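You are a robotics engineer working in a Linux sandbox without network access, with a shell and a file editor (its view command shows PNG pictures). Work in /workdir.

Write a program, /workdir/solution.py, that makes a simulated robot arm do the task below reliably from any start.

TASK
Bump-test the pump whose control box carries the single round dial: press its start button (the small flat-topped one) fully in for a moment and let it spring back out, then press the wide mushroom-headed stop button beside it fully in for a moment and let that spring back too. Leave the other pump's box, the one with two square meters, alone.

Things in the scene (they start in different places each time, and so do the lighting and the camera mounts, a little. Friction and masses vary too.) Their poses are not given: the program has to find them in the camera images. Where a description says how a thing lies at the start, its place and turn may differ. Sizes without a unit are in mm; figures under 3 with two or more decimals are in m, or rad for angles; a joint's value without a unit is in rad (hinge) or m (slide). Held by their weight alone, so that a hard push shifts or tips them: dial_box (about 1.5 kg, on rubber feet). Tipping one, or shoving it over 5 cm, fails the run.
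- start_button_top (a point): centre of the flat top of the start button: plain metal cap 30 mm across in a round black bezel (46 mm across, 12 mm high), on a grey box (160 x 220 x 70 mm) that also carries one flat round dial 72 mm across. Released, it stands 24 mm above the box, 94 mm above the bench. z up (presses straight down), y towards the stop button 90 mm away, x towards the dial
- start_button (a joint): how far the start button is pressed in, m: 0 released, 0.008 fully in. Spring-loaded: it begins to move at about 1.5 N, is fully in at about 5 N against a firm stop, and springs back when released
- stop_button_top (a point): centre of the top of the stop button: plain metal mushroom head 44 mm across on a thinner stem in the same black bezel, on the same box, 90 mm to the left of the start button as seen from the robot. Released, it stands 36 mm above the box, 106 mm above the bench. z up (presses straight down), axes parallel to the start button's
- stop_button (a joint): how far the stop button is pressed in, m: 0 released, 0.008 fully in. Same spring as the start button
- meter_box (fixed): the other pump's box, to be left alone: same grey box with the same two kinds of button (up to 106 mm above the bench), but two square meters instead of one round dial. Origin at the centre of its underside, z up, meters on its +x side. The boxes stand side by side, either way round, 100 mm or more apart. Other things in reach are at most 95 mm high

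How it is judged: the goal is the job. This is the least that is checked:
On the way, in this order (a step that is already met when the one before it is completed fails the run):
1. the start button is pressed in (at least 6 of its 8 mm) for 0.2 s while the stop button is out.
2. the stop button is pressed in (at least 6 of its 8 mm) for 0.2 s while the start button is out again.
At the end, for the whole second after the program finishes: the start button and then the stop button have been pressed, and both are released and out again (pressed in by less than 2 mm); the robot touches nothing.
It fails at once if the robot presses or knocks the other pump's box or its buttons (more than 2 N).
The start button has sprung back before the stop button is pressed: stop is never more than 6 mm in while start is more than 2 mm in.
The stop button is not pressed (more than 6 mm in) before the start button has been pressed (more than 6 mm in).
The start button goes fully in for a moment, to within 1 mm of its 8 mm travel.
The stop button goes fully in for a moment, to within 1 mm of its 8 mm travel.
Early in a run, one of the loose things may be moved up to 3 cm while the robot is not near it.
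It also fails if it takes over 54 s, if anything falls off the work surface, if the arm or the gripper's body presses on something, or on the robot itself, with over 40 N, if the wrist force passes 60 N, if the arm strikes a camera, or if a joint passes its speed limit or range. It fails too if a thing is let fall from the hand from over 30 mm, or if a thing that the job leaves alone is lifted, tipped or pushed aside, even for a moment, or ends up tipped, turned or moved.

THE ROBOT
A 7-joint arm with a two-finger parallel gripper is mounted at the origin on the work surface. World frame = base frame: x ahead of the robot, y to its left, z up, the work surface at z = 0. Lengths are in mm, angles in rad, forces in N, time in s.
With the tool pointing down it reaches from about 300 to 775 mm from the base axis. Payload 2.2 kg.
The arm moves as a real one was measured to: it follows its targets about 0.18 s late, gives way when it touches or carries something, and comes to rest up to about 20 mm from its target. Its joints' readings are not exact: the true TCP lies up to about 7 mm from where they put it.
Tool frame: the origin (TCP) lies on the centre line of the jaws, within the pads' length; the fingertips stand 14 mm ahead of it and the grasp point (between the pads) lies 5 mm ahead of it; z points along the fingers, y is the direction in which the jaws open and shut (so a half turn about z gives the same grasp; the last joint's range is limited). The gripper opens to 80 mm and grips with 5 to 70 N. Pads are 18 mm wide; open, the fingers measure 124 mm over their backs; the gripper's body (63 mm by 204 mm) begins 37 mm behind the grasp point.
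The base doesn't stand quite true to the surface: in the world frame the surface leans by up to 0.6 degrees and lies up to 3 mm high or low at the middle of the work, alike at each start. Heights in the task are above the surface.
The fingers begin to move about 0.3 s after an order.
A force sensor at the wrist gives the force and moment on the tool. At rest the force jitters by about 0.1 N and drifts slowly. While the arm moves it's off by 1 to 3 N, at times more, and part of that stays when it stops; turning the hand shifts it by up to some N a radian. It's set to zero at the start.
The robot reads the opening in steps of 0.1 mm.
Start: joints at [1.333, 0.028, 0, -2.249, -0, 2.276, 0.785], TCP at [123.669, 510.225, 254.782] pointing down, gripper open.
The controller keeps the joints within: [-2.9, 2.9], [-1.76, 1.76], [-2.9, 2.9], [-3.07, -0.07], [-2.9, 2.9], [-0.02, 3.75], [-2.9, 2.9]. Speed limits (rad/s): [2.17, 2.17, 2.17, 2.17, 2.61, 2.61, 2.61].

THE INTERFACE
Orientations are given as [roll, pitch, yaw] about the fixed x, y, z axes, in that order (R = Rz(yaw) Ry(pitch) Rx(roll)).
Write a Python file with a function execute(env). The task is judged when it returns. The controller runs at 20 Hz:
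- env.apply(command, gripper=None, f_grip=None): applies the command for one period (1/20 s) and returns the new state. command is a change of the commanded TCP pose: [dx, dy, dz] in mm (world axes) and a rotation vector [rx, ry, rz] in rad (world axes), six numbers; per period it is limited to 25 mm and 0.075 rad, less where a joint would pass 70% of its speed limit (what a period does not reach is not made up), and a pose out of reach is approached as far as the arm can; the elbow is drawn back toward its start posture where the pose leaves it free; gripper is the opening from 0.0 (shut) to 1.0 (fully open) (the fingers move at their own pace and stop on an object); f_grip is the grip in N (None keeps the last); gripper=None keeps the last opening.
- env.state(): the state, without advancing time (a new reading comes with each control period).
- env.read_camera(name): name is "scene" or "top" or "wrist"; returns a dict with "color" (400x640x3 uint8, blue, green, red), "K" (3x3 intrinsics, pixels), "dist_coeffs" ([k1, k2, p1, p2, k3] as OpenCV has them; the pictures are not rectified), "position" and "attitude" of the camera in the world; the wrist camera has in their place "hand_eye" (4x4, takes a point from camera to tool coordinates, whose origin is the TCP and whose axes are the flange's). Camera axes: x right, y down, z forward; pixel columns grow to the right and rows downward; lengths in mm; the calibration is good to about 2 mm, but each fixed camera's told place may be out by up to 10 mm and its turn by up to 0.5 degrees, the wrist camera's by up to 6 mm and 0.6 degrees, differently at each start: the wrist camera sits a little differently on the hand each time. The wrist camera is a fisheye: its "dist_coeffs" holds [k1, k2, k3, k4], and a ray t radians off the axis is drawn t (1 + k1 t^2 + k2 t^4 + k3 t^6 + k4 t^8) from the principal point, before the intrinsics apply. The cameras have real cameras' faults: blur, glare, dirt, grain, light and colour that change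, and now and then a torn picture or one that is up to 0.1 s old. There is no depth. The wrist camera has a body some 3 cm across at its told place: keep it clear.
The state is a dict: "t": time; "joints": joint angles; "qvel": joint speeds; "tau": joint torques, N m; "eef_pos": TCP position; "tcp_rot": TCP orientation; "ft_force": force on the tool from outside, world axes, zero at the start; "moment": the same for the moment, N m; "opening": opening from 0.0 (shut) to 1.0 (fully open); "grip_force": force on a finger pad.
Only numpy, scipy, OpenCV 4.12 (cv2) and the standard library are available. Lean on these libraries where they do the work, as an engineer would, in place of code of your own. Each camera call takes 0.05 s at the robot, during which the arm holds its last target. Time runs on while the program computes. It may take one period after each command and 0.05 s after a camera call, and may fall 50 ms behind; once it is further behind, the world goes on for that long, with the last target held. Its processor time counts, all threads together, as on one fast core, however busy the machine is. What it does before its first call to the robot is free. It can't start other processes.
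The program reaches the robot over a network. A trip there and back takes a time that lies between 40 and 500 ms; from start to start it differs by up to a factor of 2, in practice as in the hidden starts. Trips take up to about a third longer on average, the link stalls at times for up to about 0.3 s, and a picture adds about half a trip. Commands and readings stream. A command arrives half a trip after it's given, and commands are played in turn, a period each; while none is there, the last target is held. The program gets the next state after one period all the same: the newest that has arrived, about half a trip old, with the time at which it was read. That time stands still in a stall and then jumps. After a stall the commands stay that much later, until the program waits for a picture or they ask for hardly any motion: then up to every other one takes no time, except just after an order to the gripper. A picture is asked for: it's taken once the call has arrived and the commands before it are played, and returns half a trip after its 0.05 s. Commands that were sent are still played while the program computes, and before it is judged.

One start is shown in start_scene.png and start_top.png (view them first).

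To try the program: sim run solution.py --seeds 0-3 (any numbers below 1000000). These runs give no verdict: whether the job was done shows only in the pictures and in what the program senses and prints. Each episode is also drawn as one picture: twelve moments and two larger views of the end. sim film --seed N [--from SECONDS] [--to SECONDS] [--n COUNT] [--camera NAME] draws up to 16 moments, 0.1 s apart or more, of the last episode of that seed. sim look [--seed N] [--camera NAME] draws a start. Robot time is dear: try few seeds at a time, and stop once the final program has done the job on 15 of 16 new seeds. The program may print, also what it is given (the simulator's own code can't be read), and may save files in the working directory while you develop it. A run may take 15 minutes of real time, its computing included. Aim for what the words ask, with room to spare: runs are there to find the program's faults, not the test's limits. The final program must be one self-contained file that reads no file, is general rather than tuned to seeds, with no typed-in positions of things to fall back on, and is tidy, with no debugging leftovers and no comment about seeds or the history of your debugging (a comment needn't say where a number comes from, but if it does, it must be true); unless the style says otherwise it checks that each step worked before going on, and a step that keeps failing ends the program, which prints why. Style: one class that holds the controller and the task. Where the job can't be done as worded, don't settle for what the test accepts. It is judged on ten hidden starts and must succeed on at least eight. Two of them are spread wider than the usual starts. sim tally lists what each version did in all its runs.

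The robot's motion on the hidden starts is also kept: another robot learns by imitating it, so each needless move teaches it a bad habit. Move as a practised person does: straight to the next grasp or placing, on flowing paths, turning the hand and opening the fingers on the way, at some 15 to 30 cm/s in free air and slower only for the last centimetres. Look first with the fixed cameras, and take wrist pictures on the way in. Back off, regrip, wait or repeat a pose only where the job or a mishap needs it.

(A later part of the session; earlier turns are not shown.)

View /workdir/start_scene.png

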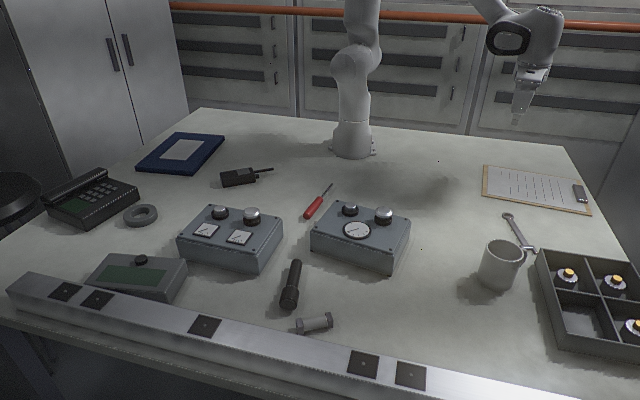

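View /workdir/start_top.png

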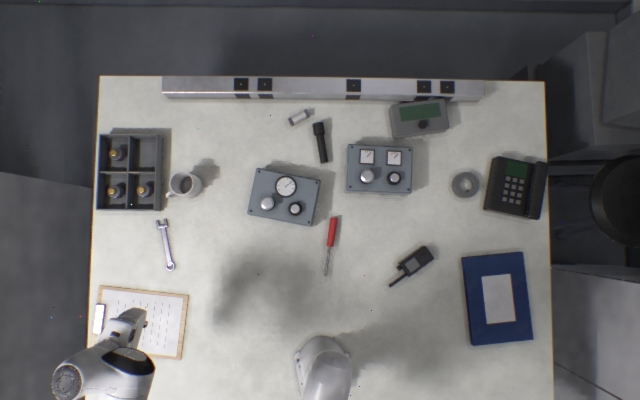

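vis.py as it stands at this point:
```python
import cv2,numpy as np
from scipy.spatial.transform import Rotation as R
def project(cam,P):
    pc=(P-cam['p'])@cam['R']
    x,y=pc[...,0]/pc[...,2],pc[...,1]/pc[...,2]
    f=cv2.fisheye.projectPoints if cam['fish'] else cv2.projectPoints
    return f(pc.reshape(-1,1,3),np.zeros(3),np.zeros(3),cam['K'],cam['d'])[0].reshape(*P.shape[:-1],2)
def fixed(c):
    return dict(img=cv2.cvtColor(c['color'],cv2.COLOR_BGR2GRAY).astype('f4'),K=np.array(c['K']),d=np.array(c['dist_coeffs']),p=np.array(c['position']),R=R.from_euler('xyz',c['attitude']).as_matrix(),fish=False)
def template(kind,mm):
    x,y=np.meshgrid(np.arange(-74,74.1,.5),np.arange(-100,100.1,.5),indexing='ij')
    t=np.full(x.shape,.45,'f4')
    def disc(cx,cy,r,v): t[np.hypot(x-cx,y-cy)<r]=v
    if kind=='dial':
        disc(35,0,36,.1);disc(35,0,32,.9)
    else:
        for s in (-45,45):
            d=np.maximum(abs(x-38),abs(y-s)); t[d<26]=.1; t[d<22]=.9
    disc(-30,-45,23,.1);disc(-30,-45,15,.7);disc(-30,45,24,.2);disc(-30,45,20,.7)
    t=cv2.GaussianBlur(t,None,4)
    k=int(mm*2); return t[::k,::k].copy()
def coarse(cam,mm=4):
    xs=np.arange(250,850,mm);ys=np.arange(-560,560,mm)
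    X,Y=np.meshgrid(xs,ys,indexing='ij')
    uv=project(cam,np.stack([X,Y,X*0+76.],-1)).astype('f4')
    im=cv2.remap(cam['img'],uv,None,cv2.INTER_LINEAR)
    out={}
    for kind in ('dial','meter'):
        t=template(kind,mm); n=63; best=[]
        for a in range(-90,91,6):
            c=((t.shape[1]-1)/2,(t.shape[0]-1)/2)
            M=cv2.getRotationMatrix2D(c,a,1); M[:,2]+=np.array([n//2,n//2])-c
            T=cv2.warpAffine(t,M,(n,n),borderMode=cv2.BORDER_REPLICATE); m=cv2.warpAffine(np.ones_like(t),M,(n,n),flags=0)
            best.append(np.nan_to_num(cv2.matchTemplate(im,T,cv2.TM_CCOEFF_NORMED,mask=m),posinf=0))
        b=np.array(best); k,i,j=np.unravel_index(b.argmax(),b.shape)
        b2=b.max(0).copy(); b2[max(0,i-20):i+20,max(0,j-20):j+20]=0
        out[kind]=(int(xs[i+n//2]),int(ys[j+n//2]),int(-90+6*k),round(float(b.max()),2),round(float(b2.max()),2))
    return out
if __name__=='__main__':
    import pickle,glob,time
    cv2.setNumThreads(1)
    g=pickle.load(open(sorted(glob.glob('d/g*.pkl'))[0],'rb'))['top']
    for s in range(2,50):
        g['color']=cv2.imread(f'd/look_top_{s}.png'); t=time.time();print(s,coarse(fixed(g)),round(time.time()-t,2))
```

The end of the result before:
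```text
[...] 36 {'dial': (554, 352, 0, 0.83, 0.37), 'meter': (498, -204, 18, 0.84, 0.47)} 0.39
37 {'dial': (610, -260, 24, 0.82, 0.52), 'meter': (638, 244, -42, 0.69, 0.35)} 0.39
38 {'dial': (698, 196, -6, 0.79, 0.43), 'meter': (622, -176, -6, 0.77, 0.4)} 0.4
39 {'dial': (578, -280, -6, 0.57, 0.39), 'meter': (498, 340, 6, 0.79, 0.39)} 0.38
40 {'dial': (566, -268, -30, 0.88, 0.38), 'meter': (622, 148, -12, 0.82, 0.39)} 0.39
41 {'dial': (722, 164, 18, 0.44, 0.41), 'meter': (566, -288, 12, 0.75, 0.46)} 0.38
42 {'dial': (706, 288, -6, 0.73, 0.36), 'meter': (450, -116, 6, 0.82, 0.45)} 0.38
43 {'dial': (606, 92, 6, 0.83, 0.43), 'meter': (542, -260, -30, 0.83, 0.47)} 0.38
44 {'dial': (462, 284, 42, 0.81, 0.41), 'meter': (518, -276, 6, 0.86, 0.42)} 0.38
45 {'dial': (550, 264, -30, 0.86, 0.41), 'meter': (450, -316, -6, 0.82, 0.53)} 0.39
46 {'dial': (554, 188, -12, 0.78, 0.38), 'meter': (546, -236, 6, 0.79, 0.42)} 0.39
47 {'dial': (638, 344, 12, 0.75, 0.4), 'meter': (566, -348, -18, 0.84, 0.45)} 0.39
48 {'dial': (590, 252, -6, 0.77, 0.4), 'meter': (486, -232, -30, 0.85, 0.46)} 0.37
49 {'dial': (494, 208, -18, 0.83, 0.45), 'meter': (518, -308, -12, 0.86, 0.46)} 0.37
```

```bash
cd /workdir; python3 -c "
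import cv2,numpy as np
im=[cv2.resize(cv2.imread(f'd/look_top_{s}.png')[60:280,140:520],None,fx=2.4,fy=2.4,interpolation=cv2.INTER_CUBIC) for s in (41,39,32,42)]
cv2.imwrite('d/m.png',np.vstack([np.hstack(im[:2]),np.hstack(im[2:])]))"
```

View /workdir/d/m.png

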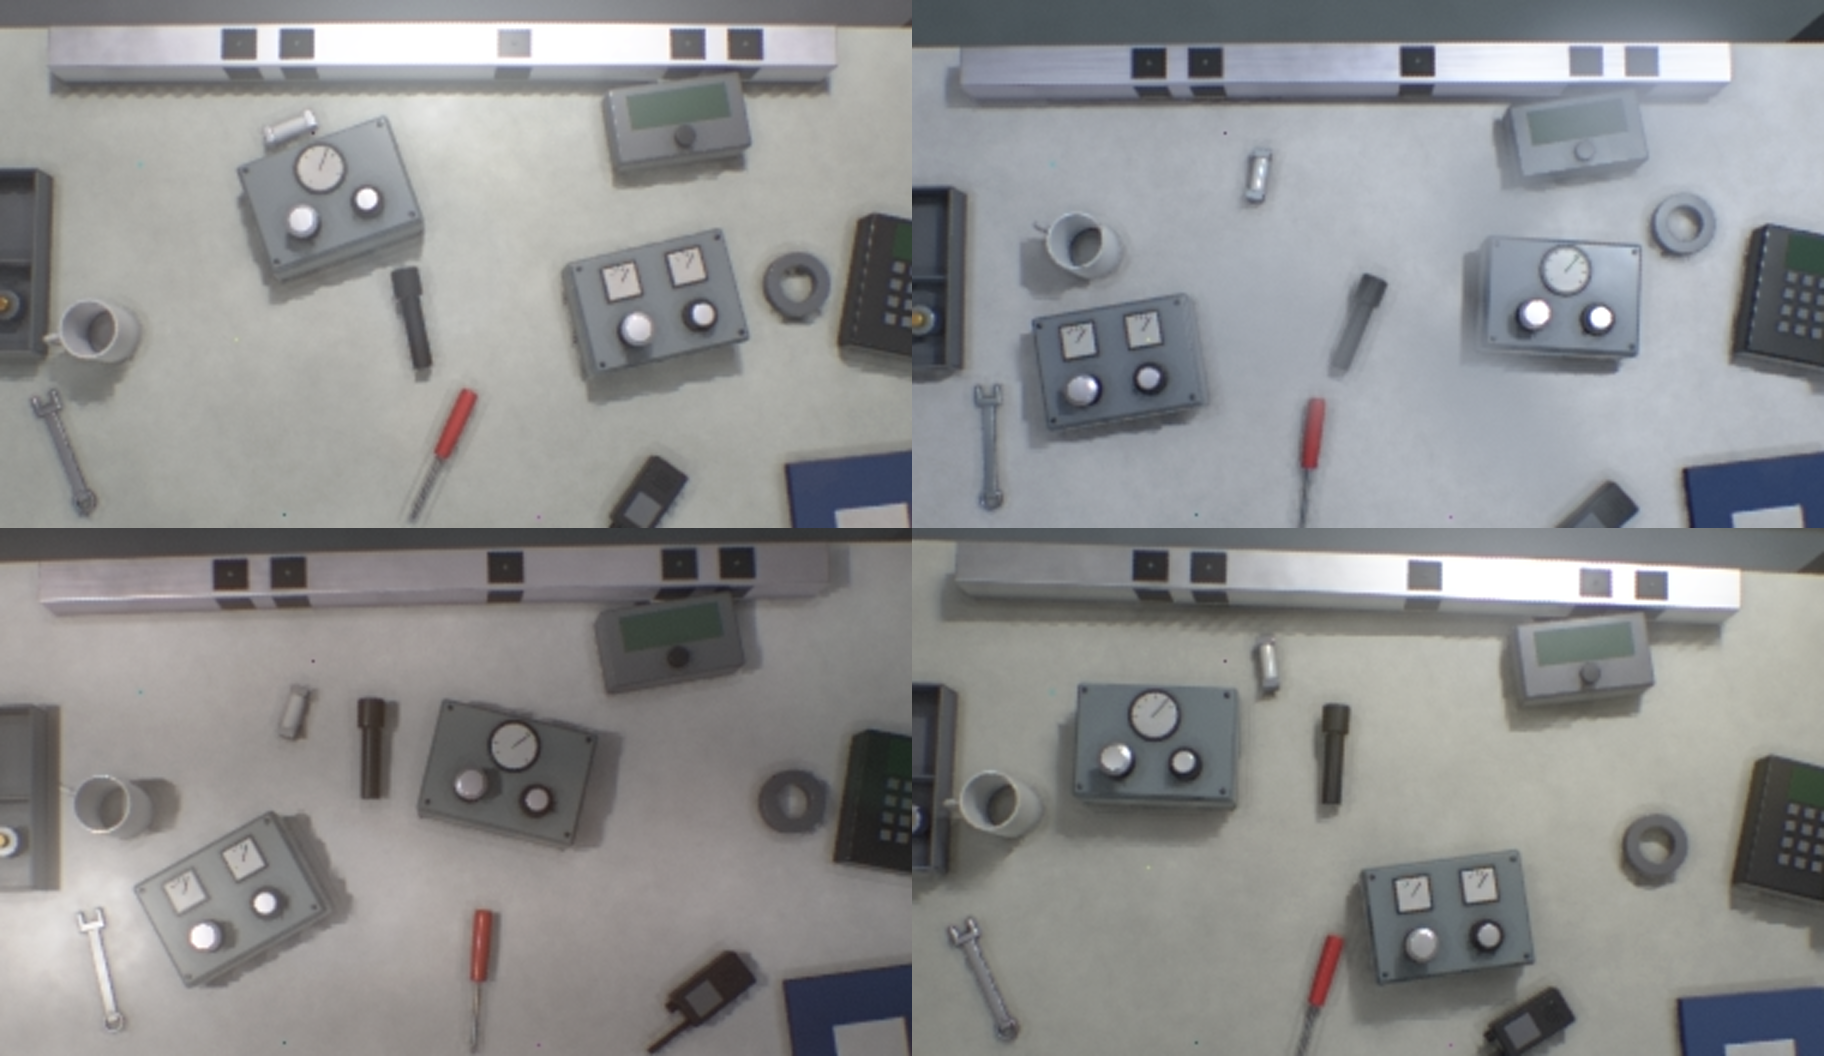

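```bash
cd /workdir; sed -i 's/xs=np.arange(250,850,mm)/xs=np.arange(200,930,mm)/' vis.py; (sed '/^if __name__/,$d' vis.py; cat <<'E'
import pickle,os
def execute(env):
    log=[];pics=[]
    s=env.state(); top=env.read_camera('top'); r=coarse(fixed(top)); print(r)
    x,y,a=r['dial'][:3]; a=np.radians(a); Rz=R.from_euler('z',a)
    b=np.array([x,y,0])+Rz.apply([-30,-45,94+14]); b2=np.array([x,y,0])+Rz.apply([-30,45,106+14])
    st=dict(p=s['eef_pos'].copy(),R=R.from_euler('xyz',s['tcp_rot']),s=s)
    def step(p,Rn,g=0.):
        s=env.apply(np.r_[p-st['p'],(Rn*st['R'].inv()).as_rotvec()],gripper=g,f_grip=20)
        st.update(p=p,R=Rn,s=s); log.append(dict(s,cmd=p.copy(),cr=Rn.as_quat()))
    def move(p,Rn,T):
        p0,R0=st['p'],st['R']; n=int(T*20); rv=(Rn*R0.inv()).as_rotvec()
        for i in range(1,n+1):
            u=i/n;u=u**3*(10-15*u+6*u*u); step(p0+(p-p0)*u,R.from_rotvec(rv*u)*R0)
    def pic():
        s0=env.state();c=env.read_camera('wrist');pics.append((c,s0,env.state(),len(log)))
    Rd=R.from_euler('xyz',[np.pi,0,a])
    move(b+[0,0,90],Rd,3.5); pic(); move(st['p'],Rd,1); pic()
    e=b+[0,0,90]-st['s']['eef_pos']; print(e)
    move(b+e+[0,0,50],Rd,1); move(st['p'],Rd,.7);pic()
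    move(b+e+[0,0,15],Rd,1); move(st['p'],Rd,.7);pic()
    f0=st['s']['ft_force'][2]
    for i in range(80):
        step(st['p']-[0,0,.75],Rd)
        if st['s']['ft_force'][2]-f0>10:break
    move(st['p'],Rd,1);pic()
    move(b+e+[0,0,35],Rd,1);move(b2+e+[0,0,25],Rd,1); move(st['p'],Rd,1);pic()
    pickle.dump(dict(log=log,pics=pics,top=top,r=r,b=b,b2=b2),open(f'd/e_{x}_{y}.pkl','wb'))
E
) > exp.py; sim run exp.py --seeds 41;  sim run exp.py --seeds 4; ls d/e*
```

```text
seed 41: ran (20.41 s, 0.38 s of it while the program computed)
  peaks (forces smoothed over 0.04 s; joint_speed as a share of its limit): {'wrist_N': 15.58, 'joint_speed': 0.3}
  printed:
    {'dial': (700, 160, 18, 0.66, 0.4), 'meter': (552, -288, 12, 0.75, 0.45)}
    [ 2.59025801 -1.81185765  3.36097085]
seed 41 drawn, picture: /workdir/pics/film_3_41.png
1 run
seed 4: ran (18.61 s, 0.36 s of it while the program computed)
  peaks (forces smoothed over 0.04 s; joint_speed as a share of its limit): {'wrist_N': 15.54, 'joint_speed': 0.52}
  printed:
    {'dial': (424, -244, -24, 0.75, 0.39), 'meter': (544, 220, 0, 0.78, 0.36)}
    [ 4.76100424 -5.2340198  -1.05038411]
seed 4 drawn, picture: /workdir/pics/film_4_4.png
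1 run
d/e_424_-244.pkl
d/e_700_160.pkl
```

```bash
cd /workdir; python3 -c "import matplotlib" ; cat > a.py <<'E'
import pickle,glob,cv2,numpy as np
from scipy.spatial.transform import Rotation as R
np.set_printoptions(precision=1,suppress=True,linewidth=200)
rows=[]
for f in sorted(glob.glob('d/e_*')):
    d=pickle.load(open(f,'rb')); print(f,d['b'])
    for i,l in enumerate(d['log']):
        if i%4==0 or abs(l['ft_force'][2])>4: print(i,'%.2f'%l['t'],l['cmd'],l['eef_pos']-l['cmd'],l['ft_force'],np.degrees((R.from_euler('xyz',l['tcp_rot'])*R.from_quat(l['cr']).inv()).as_rotvec()))
    for c,a,b,n in d['pics']: print(n,a['t'],b['t'],a['eef_pos'],b['eef_pos'],c.keys())
    im=[p[0]['color'] for p in d['pics']]; rows+= [np.hstack(im[:3]),np.hstack(im[3:])]
cv2.imwrite('d/m.png',np.vstack(rows))
E
python3 a.py
```

View /workdir/d/m.png

```text
d/e_424_-244.pkl [ 378.3 -272.9  108. ]
0 0.66 [123.6 509.8 251. ] [-0.  0.  0.] [-0.  -0.  -0.1] [ 0. -0.  0.]
4 0.84 [124.4 507.3 250.8] [-0.8  2.6  0.2] [0.1 0.1 0. ] [-0.   0.   0.3]
8 1.05 [128.  496.2 250.1] [-4.4 13.6  0.9] [0.1 0.1 0.1] [-0.   0.   1.7]
12 1.25 [135.7 472.6 248.5] [-11.8  36.8   2.2] [0.1 0.4 0.3] [-0.1  0.   4.7]
16 1.44 [148.1 434.6 245.9] [-19.8  68.1   0.2] [ 0.6  0.8 -0.4] [-0.7  0.2  8.7]
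20 1.65 [165.1 382.2 242.4] [-26.2  98.6  -0.5] [-0.  -0.  -0.1] [-1.1  0.5 12.2]
24 1.85 [186.3 317.  237.9] [-33.5 127.7   2.3] [0.6 1.5 0.1] [-1.2  0.9 15.6]
28 2.06 [210.8 241.8 232.9] [-37.2 147.8   4.9] [0.7 1.3 1. ] [-1.4  1.3 18. ]
32 2.25 [237.3 160.3 227.3] [-39.5 164.9   7.5] [-0.1  0.6  0.1] [-1.5  1.5 20.5]
36 2.45 [264.5  76.6 221.7] [-38.9 172.7   9. ] [0.4 1.1 0.7] [-1.2  1.2 21.9]
40 2.64 [291.1  -4.9 216.1] [-39.2 170.5  10.3] [0.3 1.1 1.2] [-1.1  1.1 21.9]
44 2.85 [315.5 -80.1 211.1] [-39.9 155.1  11.5] [ 0.5  1.4 -0.2] [-0.8  0.5 19.3]
48 3.05 [ 336.8 -145.3  206.6] [-46.7 140.9  11.8] [ 0.2  0.9 -1.5] [-0.1  0.  17.3]
52 3.25 [ 353.8 -197.7  203.1] [-46.4 126.3  14.3] [ 0.6  2.1 -0.4] [ 1.2 -1.4 14.4]
56 3.45 [ 366.2 -235.7  200.5] [-38.2 101.   13.1] [1.9 1.  0.3] [ 0.9 -1.6 11.2]
60 3.65 [ 373.9 -259.3  198.9] [-28.   72.3   9.6] [ 0.4  2.1 -1.3] [ 0.9 -1.2  7.5]
64 3.84 [ 377.5 -270.4  198.2] [-18.3  45.8   6.3] [0.6 1.8 0.5] [ 0.6 -0.7  4.2]
68 3.97 [ 378.3 -272.9  198. ] [-13.3  30.2   4.1] [ 1.   1.  -0.6] [ 0.4 -0.4  2.3]
72 4.77 [ 378.3 -272.9  198. ] [-4.8  5.3  0.7] [0.8 2.1 0.1] [-0.3  0.3 -0.7]
76 4.95 [ 378.3 -272.9  198. ] [-4.6  5.5  0.8] [0.9 2.4 0.1] [-0.3  0.3 -0.7]
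80 5.17 [ 378.3 -272.9  198. ] [-4.5  5.6  1. ] [ 1.   2.4 -0.2] [-0.3  0.3 -0.7]
84 5.37 [ 378.3 -272.9  198. ] [-4.7  5.3  1. ] [ 0.9  2.4 -0.1] [-0.3  0.3 -0.7]
88 5.56 [ 378.3 -272.9  198. ] [-4.8  5.2  1. ] [1.  2.5 0. ] [-0.4  0.3 -0.7]
92 6.12 [ 378.4 -273.   196.9] [-4.9  5.3  2.1] [ 0.9  2.4 -0.2] [-0.4  0.3 -0.7]
96 6.33 [ 379.4 -274.1  188.3] [-5.8  6.7 10.6] [0.9 2.1 0. ] [-0.4  0.3 -0.7]
100 6.53 [ 381.1 -276.   173.7] [-7.4  8.5 24.1] [1.  2.2 0.4] [-0.3  0.3 -0.7]
104 6.72 [ 382.6 -277.6  161.2] [-7.9  8.9 30.1] [1.  2.2 0.1] [-0.3  0.2 -0.7]
108 6.92 [ 383.  -278.1  157. ] [-6.7  7.8 19.8] [1.1 2.4 0.5] [-0.3  0.2 -0.7]
112 7.12 [ 383.1 -278.1  156.9] [-6.1  6.7  5.6] [ 1.2  2.  -0.7] [-0.3  0.4 -0.7]
116 7.32 [ 383.1 -278.1  156.9] [-5.5  5.9  0.1] [1.3 2.1 0.1] [-0.4  0.7 -0.7]
120 7.52 [ 383.1 -278.1  156.9] [-4.7  5.4  0.4] [ 0.6  2.2 -0.2] [-0.3  0.6 -0.7]
124 8.07 [ 383.1 -278.1  156.9] [-4.3  5.4  0.3] [ 1.1  2.4 -0.5] [-0.2  0.5 -0.8]
128 8.28 [ 383.1 -278.1  153.3] [-4.3  5.5  3.9] [ 1.2  2.6 -0.3] [-0.2  0.5 -0.7]
132 8.47 [ 383.1 -278.1  142.7] [-4.1  5.7 14.4] [ 1.1  2.7 -0.3] [-0.1  0.4 -0.7]
136 8.68 [ 383.1 -278.1  130.2] [-3.9  5.2 25.3] [1.1 2.  0.2] [-0.2  0.4 -0.7]
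140 8.85 [ 383.1 -278.1  122.9] [-3.4  4.5 25.2] [0.7 2.2 0.1] [-0.4  0.4 -0.7]
144 9.07 [ 383.1 -278.1  121.9] [-3.3  4.4 11.1] [0.9 1.9 0.2] [-0.4  0.5 -0.7]
148 9.27 [ 383.1 -278.1  121.9] [-3.7  4.6  2.3] [ 1.   1.8 -0.3] [-0.4  0.7 -0.7]
152 9.46 [ 383.1 -278.1  121.9] [-3.8  4.8  0.7] [0.7 1.9 0.1] [-0.3  0.7 -0.7]
156 9.68 [ 383.1 -278.1  121.9] [-3.7  4.8  0.6] [1.1 2.  0.3] [-0.2  0.6 -0.7]
160 10.22 [ 383.1 -278.1  119.7] [-3.6  5.1  2.7] [1. 2. 0.] [-0.1  0.5 -0.8]
164 10.40 [ 383.1 -278.1  116.7] [-3.5  5.1  5.7] [0.8 2.2 0.2] [-0.1  0.5 -0.8]
168 10.62 [ 383.1 -278.1  113.7] [-3.1  5.1  8.2] [0.8 2.1 0.2] [-0.1  0.4 -0.8]
172 10.82 [ 383.1 -278.1  110.7] [-3.1  5.   8.8] [ 0.8  2.  -0.1] [-0.1  0.4 -0.8]
176 11.03 [ 383.1 -278.1  107.7] [-3.2  5.1  8.5] [0.9 2.2 0.2] [-0.1  0.4 -0.8]
180 11.22 [ 383.1 -278.1  104.7] [-3.3  5.2  8.4] [0.6 2.2 0.4] [-0.   0.4 -0.8]
184 11.41 [ 383.1 -278.1  101.7] [-3.3  5.2  9. ] [0.1 2.8 1.6] [-0.   0.3 -0.8]
188 11.62 [ 383.1 -278.1   98.7] [-3.3  5.2 10.8] [0.  2.8 2.1] [-0.   0.3 -0.8]
192 11.82 [ 383.1 -278.1   95.7] [-3.3  5.3 11.9] [0.  2.9 3. ] [-0.   0.3 -0.8]
196 12.03 [ 383.1 -278.1   92.7] [-3.3  5.3 12.8] [-0.4  3.1  3.8] [ 0.   0.2 -0.8]
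197 12.07 [ 383.1 -278.1   91.9] [-3.3  5.3 13.1] [-0.5  3.3  4.2] [ 0.   0.2 -0.8]
198 12.12 [ 383.1 -278.1   91.2] [-3.3  5.3 13.5] [-0.4  3.3  4.1] [ 0.   0.2 -0.8]
199 12.17 [ 383.1 -278.1   90.4] [-3.3  5.3 13.8] [-0.6  3.5  4.6] [ 0.   0.2 -0.8]
200 12.22 [ 383.1 -278.1   89.7] [-3.3  5.3 14. ] [-0.7  3.5  4.4] [ 0.   0.2 -0.8]
201 12.28 [ 383.1 -278.1   88.9] [-3.3  5.3 14.3] [-0.8  3.6  5.2] [ 0.   0.2 -0.8]
202 12.32 [ 383.1 -278.1   88.2] [-3.2  5.2 15. ] [-2.8  5.2  9.5] [ 0.   0.1 -0.8]
203 12.37 [ 383.1 -278.1   87.4] [-3.2  5.2 15.7] [-2.8  5.   9.9] [ 0.   0.1 -0.9]
204 12.43 [ 383.1 -278.1   86.7] [-3.2  5.2 16.4] [-3.   5.2  9.9] [ 0.   0.1 -0.9]
205 12.47 [ 383.1 -278.1   85.9] [-3.2  5.2 17.2] [-2.9  5.1 10.2] [ 0.   0.1 -0.9]
206 12.53 [ 383.1 -278.1   85.9] [-3.3  5.2 17.2] [-2.9  5.1 10.4] [ 0.   0.1 -0.9]
207 12.58 [ 383.1 -278.1   85.9] [-3.2  5.2 17.2] [-3.1  5.2 10.6] [ 0.1  0.1 -0.9]
208 12.62 [ 383.1 -278.1   85.9] [-3.2  5.2 17.2] [-3.4  5.4 10.8] [ 0.1  0.1 -0.9]
209 12.68 [ 383.1 -278.1   85.9] [-3.2  5.2 17.2] [-3.4  5.5 10.9] [ 0.1  0.1 -0.9]
210 12.73 [ 383.1 -278.1   85.9] [-3.2  5.2 17.2] [-3.6  5.5 11.2] [ 0.1  0.1 -0.9]
211 12.78 [ 383.1 -278.1   85.9] [-3.2  5.2 17.1] [-3.9  5.7 11.9] [ 0.1  0.1 -0.9]
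212 12.82 [ 383.1 -278.1   85.9] [-3.2  5.2 17.1] [-4.   5.7 12. ] [ 0.1  0.1 -0.9]
213 12.88 [ 383.1 -278.1   85.9] [-3.2  5.2 17.1] [-4.   5.7 12.2] [ 0.1  0.1 -0.9]
214 12.93 [ 383.1 -278.1   85.9] [-3.2  5.2 17.1] [-4.2  5.8 12.2] [ 0.1  0.1 -0.9]
215 12.97 [ 383.1 -278.1   85.9] [-3.2  5.2 17.1] [-4.1  5.8 12.5] [ 0.1  0.  -0.9]
216 13.03 [ 383.1 -278.1   85.9] [-3.2  5.2 17.1] [-4.2  5.7 12.5] [ 0.1  0.  -0.9]
217 13.05 [ 383.1 -278.1   85.9] [-3.2  5.2 17.1] [-4.3  5.8 12.6] [ 0.1  0.  -0.9]
218 13.12 [ 383.1 -278.1   85.9] [-3.2  5.2 17.1] [-4.3  5.8 12.8] [ 0.1  0.  -0.9]
219 13.16 [ 383.1 -278.1   85.9] [-3.2  5.2 17.1] [-4.2  5.9 12.8] [ 0.2  0.  -0.9]
220 13.23 [ 383.1 -278.1   85.9] [-3.2  5.2 17.1] [-4.3  6.  13. ] [ 0.2  0.  -1. ]
221 13.28 [ 383.1 -278.1   85.9] [-3.2  5.2 17.1] [-4.4  6.  13. ] [ 0.2  0.  -1. ]
222 13.32 [ 383.1 -278.1   85.9] [-3.2  5.2 17.1] [-4.4  6.  13.3] [ 0.2  0.  -1. ]
223 13.37 [ 383.1 -278.1   85.9] [-3.2  5.1 17.1] [-4.5  6.1 13.3] [ 0.2  0.  -1. ]
224 13.43 [ 383.1 -278.1   85.9] [-3.3  5.1 17.1] [-4.4  6.1 13.3] [ 0.2 -0.  -1. ]
225 13.48 [ 383.1 -278.1   85.9] [-3.3  5.1 17.1] [-4.5  6.1 13.4] [ 0.2 -0.  -1. ]
226 13.89 [ 383.1 -278.1   86. ] [-3.3  5.1 17. ] [-4.6  6.3 14.1] [ 0.2 -0.  -1. ]
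227 13.94 [ 383.1 -278.1   86.4] [-3.3  5.1 16.6] [-4.6  6.1 14.1] [ 0.2 -0.  -1. ]
228 13.99 [ 383.1 -278.1   87.4] [-3.3  5.1 15.6] [-4.6  6.3 14.1] [ 0.2 -0.  -1. ]
229 14.04 [ 383.1 -278.1   89.2] [-3.3  5.1 13.8] [-4.6  6.4 14.1] [ 0.2 -0.  -1. ]
230 14.09 [ 383.1 -278.1   91.7] [-3.3  5.1 11.3] [-4.6  6.2 14.1] [ 0.2 -0.  -1. ]
231 14.14 [ 383.1 -278.1   95.1] [-3.3  5.1  8. ] [-4.6  6.2 14.1] [ 0.2 -0.  -1. ]
232 14.18 [ 383.1 -278.1   99.1] [-3.3  5.1  3.9] [-4.5  6.3 14.1] [ 0.2 -0.  -1. ]
233 14.24 [ 383.1 -278.1  103.7] [-3.3  5.1 -0.7] [-4.7  6.2 14. ] [ 0.2 -0.  -1. ]
234 14.29 [ 383.1 -278.1  108.7] [-3.3  5.1 -5.7] [-4.7  6.1 14. ] [ 0.2 -0.  -1. ]
235 14.33 [ 383.1 -278.1  113.9] [ -3.3   5.1 -10.9] [-4.7  6.2 14. ] [ 0.2 -0.  -1. ]
236 14.38 [ 383.1 -278.1  119.2] [ -3.3   5.1 -16.1] [-4.6  6.2 13.8] [ 0.2 -0.1 -1. ]
237 14.43 [ 383.1 -278.1  124.2] [ -3.2   5.1 -21. ] [-4.2  5.9 11.2] [ 0.2 -0.1 -1. ]
238 14.49 [ 383.1 -278.1  128.8] [ -3.2   5.1 -25.5] [-3.8  5.5  8.3] [ 0.2 -0.1 -1. ]
239 14.53 [ 383.1 -278.1  132.8] [ -3.1   5.1 -29.4] [-3.   5.1  5.8] [ 0.2 -0.1 -1. ]
240 14.58 [ 383.1 -278.1  136.2] [ -3.    5.  -32.5] [-2.8  4.7  4.7] [ 0.2 -0.1 -1. ]
241 14.63 [ 383.1 -278.1  138.7] [ -2.8   4.9 -34.3] [-2.3  4.4  4.3] [ 0.2 -0.2 -1. ]
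244 14.80 [ 383.1 -278.1  141.9] [ -1.4   4.1 -28.2] [0.8 1.6 0.3] [ 0.1 -0.4 -0.9]
248 14.99 [ 384. -276.  142.] [  0.9   0.7 -13.1] [0.6 2.4 0.3] [-0.  -0.7 -0.7]
252 15.18 [ 391.7 -258.8  142.4] [ -6.2 -16.7  -5.9] [0.9 2.3 0.1] [-0.1 -0.9 -0.7]
256 15.39 [ 404.8 -229.4  143.1] [-17.9 -44.   -6.1] [0.7 1.6 0.2] [-0.  -0.9 -0.4]
260 15.60 [ 415.9 -204.4  143.7] [-20.5 -55.8  -6.9] [0.5 1.9 0.3] [ 0.2 -0.9  0.3]
264 15.79 [ 419.6 -196.   143.9] [ -8.5 -36.9  -7.1] [0.8 2.1 0.1] [ 0.4 -0.8  0.4]
268 15.98 [ 419.7 -195.9  143.9] [ 3.7 -9.9 -6.5] [ 0.9  2.5 -0.6] [ 0.5 -0.8  0.6]
272 16.18 [ 419.7 -195.9  143.9] [ 7.1 -0.5 -5.9] [ 0.4  2.5 -0. ] [ 0.5 -0.8  0.7]
276 16.38 [ 419.7 -195.9  143.9] [ 7.  -0.5 -5.8] [ 0.1  1.7 -0.1] [ 0.5 -0.8  0.7]
280 16.58 [ 419.7 -195.9  143.9] [ 7.  -0.5 -5.8] [ 0.4  1.8 -0.1] [ 0.5 -0.8  0.7]
284 16.78 [ 419.7 -195.9  143.9] [ 7.  -0.5 -5.8] [0.5 1.9 0.1] [ 0.5 -0.8  0.7]
70 3.9667 4.6083 [ 365.  -242.7  202.1] [ 373.8 -267.1  198.6] dict_keys(['color', 'K', 'dist_coeffs', 'hand_eye'])
90 5.6083 5.975 [ 373.5 -267.7  199.1] [ 373.5 -267.7  199. ] dict_keys(['color', 'K', 'dist_coeffs', 'hand_eye'])
124 7.6667 8.0167 [ 378.6 -272.9  157.4] [ 378.7 -272.7  157.2] dict_keys(['color', 'K', 'dist_coeffs', 'hand_eye'])
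158 9.7167 10.075 [ 379.3 -273.3  122.5] [ 379.5 -273.1  122.4] dict_keys(['color', 'K', 'dist_coeffs', 'hand_eye'])
226 13.4833 13.8417 [ 379.8 -273.   103. ] [ 379.8 -273.   103. ] dict_keys(['color', 'K', 'dist_coeffs', 'hand_eye'])
286 16.8417 17.2167 [ 426.6 -196.4  138.1] [ 426.3 -197.   138.1] dict_keys(['color', 'K', 'dist_coeffs', 'hand_eye'])
d/e_700_160.pkl [685.4 107.9 108. ]
0 0.77 [123.6 509.8 251. ] [-0.  0.  0.] [ 0.  -0.1 -0. ] [-0. -0.  0.]
4 0.95 [125.4 508.5 250.8] [-1.8  1.3  0.2] [-0.  -0.1  0.1] [-0.   0.   0.2]
8 1.17 [133.3 502.8 250.1] [-9.8  7.   0.9] [ 0.1 -0.1  0. ] [-0.  0.  1.]
12 1.37 [150.3 490.7 248.5] [-26.7  19.1   2.5] [ 0.1 -0.1  0.1] [-0.   0.   2.8]
16 1.54 [177.6 471.2 245.9] [-51.9  38.1   5.1] [-0.6 -0.2  0.4] [-0.   0.   5.4]
20 1.77 [215.2 444.3 242.4] [-75.8  58.6   5.7] [-0.9  0.   0.9] [-0.4  0.1  7.7]
24 1.96 [262.  410.8 237.9] [-99.8  79.7   5. ] [-0.4  0.3 -0.1] [-0.9  0.3  9.7]
28 2.17 [315.9 372.2 232.9] [-119.2   95.9    6.2] [ 0.1 -0.6 -0.1] [-0.9  0.5 11.5]
32 2.33 [374.4 330.4 227.3] [-144.5  114.2    9.5] [-0.3  0.9  0.4] [-0.8  0.6 14.1]
36 2.57 [434.5 287.4 221.7] [-145.7  114.2   10.6] [-0.3 -0.2 -1.4] [-0.6  0.7 14.4]
40 2.75 [493.  245.5 216.1] [-154.1  115.2   14.7] [ 0.3 -1.1 -0. ] [-0.3  0.6 15.2]
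44 2.75 [547.  206.9 211.1] [-208.   153.8   19.8] [ 0.3 -1.1 -0. ] [-0.3  0.6 20.8]
48 3.17 [593.8 173.5 206.6] [-152.1   96.3   15.8] [ 1.9 -1.4  0.1] [-0.6 -0.1 14.8]
52 3.36 [631.4 146.6 203.1] [-177.3  119.1   16.2] [-2.3  1.1 -0.1] [-0.6 -0.1 17.2]
56 3.52 [658.7 127.  200.5] [-167.9  114.5   17.7] [-1.2  0.3  1.1] [-0.2 -0.7 15.7]
60 3.73 [675.6 114.9 198.9] [-126.2   79.7   13.9] [ 0.3 -0.7 -0.3] [-0.2 -1.2 11.5]
64 3.96 [683.5 109.2 198.2] [-84.   48.2   8.4] [-0.1 -0.8 -1.3] [-0.6 -1.2  7.1]
68 4.17 [685.4 107.9 198. ] [-50.4  25.6   4.4] [ 0.4 -1.3 -0.5] [-0.9 -1.1  4. ]
72 5.08 [685.4 107.9 198. ] [-3.2  0.7 -2. ] [ 0.3 -0.3  0.1] [ 0.2 -0.9  0.9]
76 5.30 [685.4 107.9 198. ] [-3.2  1.2 -1.9] [ 0.3 -0.  -0.2] [ 0.2 -0.9  0.9]
80 5.49 [685.4 107.9 198. ] [-3.2  2.  -2.2] [ 0.1 -0.1  0.5] [ 0.4 -0.9  0.9]
84 5.68 [685.4 107.9 198. ] [-3.   2.  -2.8] [-0.  -0.4  0.2] [ 0.5 -0.8  0.8]
88 5.90 [685.4 107.9 198. ] [-2.7  1.8 -3.3] [ 0.3 -0.2  0.1] [ 0.5 -0.8  0.8]
92 6.60 [685.4 107.9 197. ] [-2.1  1.9 -3.1] [0.3 0.1 0. ] [ 0.6 -0.7  0.8]
96 6.80 [686.  107.5 189.4] [-2.6  2.5  4.6] [ 0.2 -0.3  0. ] [ 0.6 -0.7  0.8]
100 7.00 [686.9 106.9 176.3] [-3.6  3.3 17.5] [ 0.1 -0.2  0. ] [ 0.5 -0.7  0.8]
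104 7.17 [687.7 106.3 165.2] [-4.6  3.8 27.9] [ 0.1 -0.   0.3] [ 0.6 -0.6  0.8]
108 7.38 [688.  106.1 161.4] [-6.2  2.9 24.1] [ 0.1 -0.3  0.3] [0.5 0.1 0.8]
112 7.60 [688.  106.1 161.4] [-5.9  1.8  9.3] [ 0.3 -0.3 -0. ] [0.5 0.4 0.8]
116 7.80 [688.  106.1 161.4] [-5.5  1.4 -0.6] [ 0.4  0.1 -0.5] [0.4 0.4 0.8]
120 8.00 [688.  106.1 161.4] [-5.4  1.5 -2.2] [ 0.2 -0.2 -0.1] [0.4 0.4 0.8]
124 8.72 [688.  106.1 161.3] [-5.2  1.5 -2.5] [ 0.4 -0.2 -0.1] [0.4 0.4 0.8]
128 8.89 [688.  106.1 157.7] [-5.2  1.5  1.2] [ 0.2 -0.1 -0. ] [0.4 0.4 0.8]
132 9.12 [688.  106.1 147.1] [-5.2  1.7 11.8] [ 0.4 -0.1  0.1] [0.4 0.4 0.8]
136 9.32 [688.  106.1 134.6] [-5.1  1.7 24.1] [ 0.3 -0.1  0.1] [0.4 0.4 0.8]
140 9.53 [688.  106.1 127.3] [-4.5  1.7 26.2] [ 0.1 -0.3  0. ] [0.4 0.3 0.8]
144 9.73 [688.  106.1 126.4] [-4.1  1.6 14.1] [ 0.6 -0.1 -0.2] [0.4 0.4 0.8]
148 9.90 [688.  106.1 126.4] [-4.1  1.6  4.1] [-0.1  0.2 -0. ] [0.4 0.4 0.8]
152 10.05 [688.  106.1 126.4] [-4.3  1.6 -0.7] [-0.  -0.4 -0.4] [0.3 0.4 0.8]
156 10.33 [688.  106.1 126.4] [-4.2  1.6 -1.4] [ 0.2 -0.4  0.1] [0.3 0.4 0.8]
160 11.06 [688.  106.1 124.1] [-4.2  1.6  0.7] [ 0.3 -0.4  0.1] [0.4 0.4 0.8]
164 11.28 [688.  106.1 121.1] [-4.2  1.7  3.7] [ 0.2 -0.5  0.2] [0.4 0.4 0.8]
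168 11.47 [688.  106.1 118.1] [-4.2  1.7  6.7] [ 0.4 -0.6  0.3] [0.4 0.4 0.8]
172 11.66 [688.  106.1 115.1] [-4.1  1.7  8.5] [ 0.2 -0.2  0.2] [0.4 0.4 0.8]
176 11.88 [688.  106.1 112.1] [-4.1  1.6  8. ] [-0.1 -0.1 -0.3] [0.4 0.4 0.8]
180 12.04 [688.  106.1 109.1] [-4.2  1.6  8.6] [-0.2 -0.3 -0.1] [0.3 0.4 0.8]
184 12.27 [688.  106.1 106.1] [-4.2  1.6  8.5] [-0.7 -0.3  1.5] [0.3 0.4 0.8]
188 12.49 [688.  106.1 103.1] [-4.2  1.6 10.9] [-0.8 -0.2  1.8] [0.3 0.4 0.7]
192 12.68 [688.  106.1 100.1] [-4.2  1.7 12.2] [-1.3 -0.5  2.6] [0.3 0.4 0.7]
196 12.85 [688.  106.1  97.1] [-4.2  1.7 13.6] [-1.1 -0.5  3. ] [0.3 0.3 0.7]
200 13.08 [688.  106.1  94.1] [-4.2  1.7 14.7] [-1.4 -0.2  4. ] [0.3 0.3 0.7]
202 13.18 [688.  106.1  92.6] [-4.2  1.7 15.4] [-1.4 -0.3  4.3] [0.3 0.3 0.7]
203 13.23 [688.  106.1  91.9] [-4.2  1.7 15.7] [-1.8 -0.5  4.6] [0.3 0.3 0.7]
204 13.28 [688.  106.1  91.1] [-4.2  1.7 16.1] [-1.7 -0.1  4.5] [0.3 0.3 0.7]
205 13.32 [688.  106.1  90.4] [-4.2  1.7 16.4] [-2.4 -0.3  5.9] [0.3 0.3 0.7]
206 13.38 [688.  106.1  89.6] [-4.2  1.7 17.1] [-3.2 -0.6  7. ] [0.3 0.3 0.7]
207 13.42 [688.  106.1  88.9] [-4.2  1.7 17.8] [-3.1 -0.5  7.1] [0.3 0.3 0.7]
208 13.49 [688.  106.1  88.1] [-4.2  1.7 18.6] [-2.9 -0.4  6.9] [0.3 0.3 0.7]
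209 13.51 [688.  106.1  87.4] [-4.2  1.7 19.3] [-2.8 -0.4  7.3] [0.3 0.3 0.7]
210 13.54 [688.  106.1  86.6] [-4.2  1.7 20.1] [-2.9 -0.4  7.1] [0.3 0.3 0.7]
211 13.63 [688.  106.1  85.9] [-4.2  1.7 20.8] [-2.9 -0.4  7.6] [0.3 0.3 0.7]
212 13.68 [688.  106.1  85.1] [-4.2  1.7 21.5] [-3.  -0.4  7.9] [0.3 0.3 0.7]
213 13.73 [688.  106.1  84.4] [-4.2  1.7 22.2] [-3.2 -0.5  8.5] [0.3 0.3 0.7]
214 13.75 [688.  106.1  83.6] [-4.2  1.7 23. ] [-3.3 -0.4  8.5] [0.3 0.3 0.7]
215 13.80 [688.  106.1  82.9] [-4.2  1.7 23.7] [-3.4 -0.4  9.2] [0.3 0.3 0.7]
216 13.87 [688.  106.1  82.1] [-4.2  1.7 24.4] [-3.7 -0.6  9.5] [0.3 0.3 0.7]
217 13.92 [688.  106.1  81.4] [-4.2  1.7 25.2] [-3.8 -0.4 10. ] [0.3 0.3 0.7]
218 13.97 [688.  106.1  80.6] [-4.2  1.7 25.9] [-4.1 -0.5 10.5] [0.3 0.3 0.7]
219 14.03 [688.  106.1  80.6] [-4.2  1.7 25.9] [-4.4 -0.6 10.8] [0.3 0.3 0.7]
220 14.07 [688.  106.1  80.6] [-4.2  1.7 25.8] [-4.5 -0.8 11.3] [0.3 0.3 0.7]
221 14.12 [688.  106.1  80.6] [-4.2  1.7 25.8] [-4.7 -0.8 11.6] [0.3 0.3 0.7]
222 14.18 [688.  106.1  80.6] [-4.2  1.7 25.8] [-4.8 -0.5 12.2] [0.3 0.3 0.7]
223 14.22 [688.  106.1  80.6] [-4.2  1.7 25.8] [-5.1 -0.7 12.4] [0.3 0.3 0.7]
224 14.28 [688.  106.1  80.6] [-4.2  1.7 25.8] [-5.3 -0.7 12.9] [0.3 0.3 0.7]
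225 14.33 [688.  106.1  80.6] [-4.2  1.7 25.7] [-5.6 -0.7 13.6] [0.3 0.3 0.7]
226 14.38 [688.  106.1  80.6] [-4.2  1.7 25.7] [-5.6 -0.7 14. ] [0.3 0.3 0.6]
227 14.43 [688.  106.1  80.6] [-4.2  1.7 25.7] [-5.7 -0.7 14. ] [0.3 0.3 0.6]
228 14.48 [688.  106.1  80.6] [-4.2  1.7 25.7] [-5.6 -0.7 14. ] [0.3 0.3 0.6]
229 14.53 [688.  106.1  80.6] [-4.2  1.7 25.7] [-5.5 -0.7 14. ] [0.3 0.3 0.6]
230 14.57 [688.  106.1  80.6] [-4.2  1.7 25.7] [-5.6 -0.8 14.1] [0.3 0.3 0.6]
231 14.63 [688.  106.1  80.6] [-4.2  1.7 25.7] [-5.7 -0.8 14.1] [0.3 0.3 0.6]
232 14.68 [688.  106.1  80.6] [-4.2  1.7 25.7] [-5.7 -0.8 14. ] [0.3 0.3 0.6]
233 14.72 [688.  106.1  80.6] [-4.2  1.7 25.7] [-5.6 -0.8 14.2] [0.3 0.3 0.6]
234 14.77 [688.  106.1  80.6] [-4.2  1.7 25.7] [-5.7 -0.7 14.2] [0.3 0.3 0.6]
235 14.82 [688.  106.1  80.6] [-4.2  1.7 25.7] [-5.6 -0.8 14.1] [0.3 0.3 0.6]
236 14.88 [688.  106.1  80.6] [-4.2  1.7 25.7] [-5.6 -0.7 14.1] [0.2 0.3 0.6]
237 14.93 [688.  106.1  80.6] [-4.2  1.7 25.7] [-5.6 -0.8 14.4] [0.2 0.3 0.6]
238 14.97 [688.  106.1  80.6] [-4.2  1.7 25.7] [-5.7 -0.8 14.2] [0.2 0.3 0.6]
239 15.53 [688.  106.1  80.7] [-4.2  1.7 25.6] [-5.8 -0.8 14.4] [0.2 0.3 0.6]
240 15.57 [688.  106.1  81.2] [-4.2  1.7 25.1] [-5.8 -0.6 14.4] [0.2 0.3 0.6]
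241 15.60 [688.  106.1  82.4] [-4.2  1.7 23.9] [-5.7 -0.7 14.4] [0.2 0.3 0.6]
242 15.63 [688.  106.1  84.4] [-4.2  1.7 21.9] [-5.7 -0.7 14.4] [0.2 0.3 0.6]
243 15.72 [688.  106.1  87.4] [-4.2  1.7 18.9] [-5.9 -0.7 14.4] [0.2 0.3 0.6]
244 15.78 [688.  106.1  91.3] [-4.2  1.7 15. ] [-5.8 -0.7 14.4] [0.2 0.3 0.6]
245 15.82 [688.  106.1  96.1] [-4.2  1.7 10.2] [-5.7 -0.8 14.5] [0.2 0.3 0.6]
246 15.87 [688.  106.1 101.5] [-4.2  1.7  4.8] [-5.7 -0.7 14.4] [0.2 0.3 0.6]
247 15.92 [688.  106.1 107.4] [-4.2  1.7 -1.1] [-5.6 -0.8 14.4] [0.2 0.3 0.6]
248 15.97 [688.  106.1 113.5] [-4.2  1.7 -7.2] [-5.7 -0.7 14.3] [0.2 0.3 0.6]
249 16.02 [688.  106.1 119.6] [ -4.2   1.7 -13.3] [-5.6 -0.8 14.4] [0.2 0.3 0.6]
250 16.07 [688.  106.1 125.5] [ -4.2   1.7 -19.2] [-5.7 -0.8 14.4] [0.2 0.3 0.6]
251 16.12 [688.  106.1 130.9] [ -4.2   1.7 -24.6] [-5.7 -0.8 13.8] [0.2 0.3 0.6]
252 16.18 [688.  106.1 135.6] [ -4.1   1.7 -29.1] [-5.1 -0.7 11.4] [0.2 0.3 0.6]
253 16.21 [688.  106.1 139.6] [ -4.1   1.7 -33. ] [-4.8 -0.7  9.9] [0.3 0.3 0.6]
254 16.26 [688.  106.1 142.6] [ -4.1   1.7 -35.8] [-4.3 -0.6  7.2] [0.3 0.3 0.6]
255 16.29 [688.  106.1 144.6] [ -4.    1.8 -37.7] [-3.8 -0.4  5.4] [0.3 0.3 0.6]
256 16.37 [688.  106.1 145.8] [ -3.8   1.8 -38.2] [-5.1 -0.7  4.3] [0.3 0.2 0.6]
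260 16.55 [687.7 106.9 146.4] [ -1.2   1.4 -28.9] [-0.1  0.  -0.1] [ 0.4 -0.4  0.6]
264 16.77 [683.4 120.1 146.7] [  5.8 -11.1 -11.4] [0.1 0.1 1. ] [ 0.5 -0.9  0.6]
268 16.97 [674.1 148.9 147.4] [ 15.3 -39.8  -5.9] [ 0.1 -0.2  0.3] [ 0.6 -0.9  0.7]
272 17.18 [664.7 177.8 148. ] [ 23.8 -64.1  -6.6] [-0.2 -1.1 -0.4] [ 0.8 -0.9  0.7]
276 17.34 [660.4 191.  148.3] [ 25.4 -61.7  -6.9] [-0.4 -0.5  0.4] [ 1.  -0.8  0.6]
280 17.57 [660.2 191.7 148.4] [ 16.7 -22.9  -7. ] [-0.1 -0.  -0.3] [ 1.1 -0.7  0.7]
284 17.76 [660.2 191.7 148.4] [ 9.3  0.9 -6.7] [-0.1  0.9  0.5] [ 1.  -0.6  0.8]
288 17.96 [660.2 191.7 148.4] [ 7.   6.4 -6.2] [ 0.2 -0.3  0.5] [ 1.  -0.6  0.8]
292 18.17 [660.2 191.7 148.4] [ 6.9  6.2 -6.2] [0.2 0.  0.5] [ 1.  -0.6  0.8]
296 18.38 [660.2 191.7 148.4] [ 6.9  6.2 -6.3] [0.1 0.  0.3] [ 1.  -0.6  0.8]
70 4.2167 4.9417 [641.9 128.9 201.5] [682.  108.1 195.7] dict_keys(['color', 'K', 'dist_coeffs', 'hand_eye'])
90 5.95 6.4417 [682.8 109.7 194.6] [683.3 109.9 193.9] dict_keys(['color', 'K', 'dist_coeffs', 'hand_eye'])
124 8.15 8.6667 [682.6 107.7 159.1] [682.8 107.6 158.9] dict_keys(['color', 'K', 'dist_coeffs', 'hand_eye'])
158 10.3583 10.925 [683.8 107.8 124.9] [683.8 107.8 124.8] dict_keys(['color', 'K', 'dist_coeffs', 'hand_eye'])
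239 14.975 15.475 [683.8 107.8 106.3] [683.8 107.8 106.3] dict_keys(['color', 'K', 'dist_coeffs', 'hand_eye'])
299 18.4667 18.9667 [667.  198.  142.1] [667.  197.9 142.1] dict_keys(['color', 'K', 'dist_coeffs', 'hand_eye'])
Traceback (most recent call last):
  File "<string>", line 1, in <module>
    import matplotlib
ModuleNotFoundError: No module named 'matplotlib'
```

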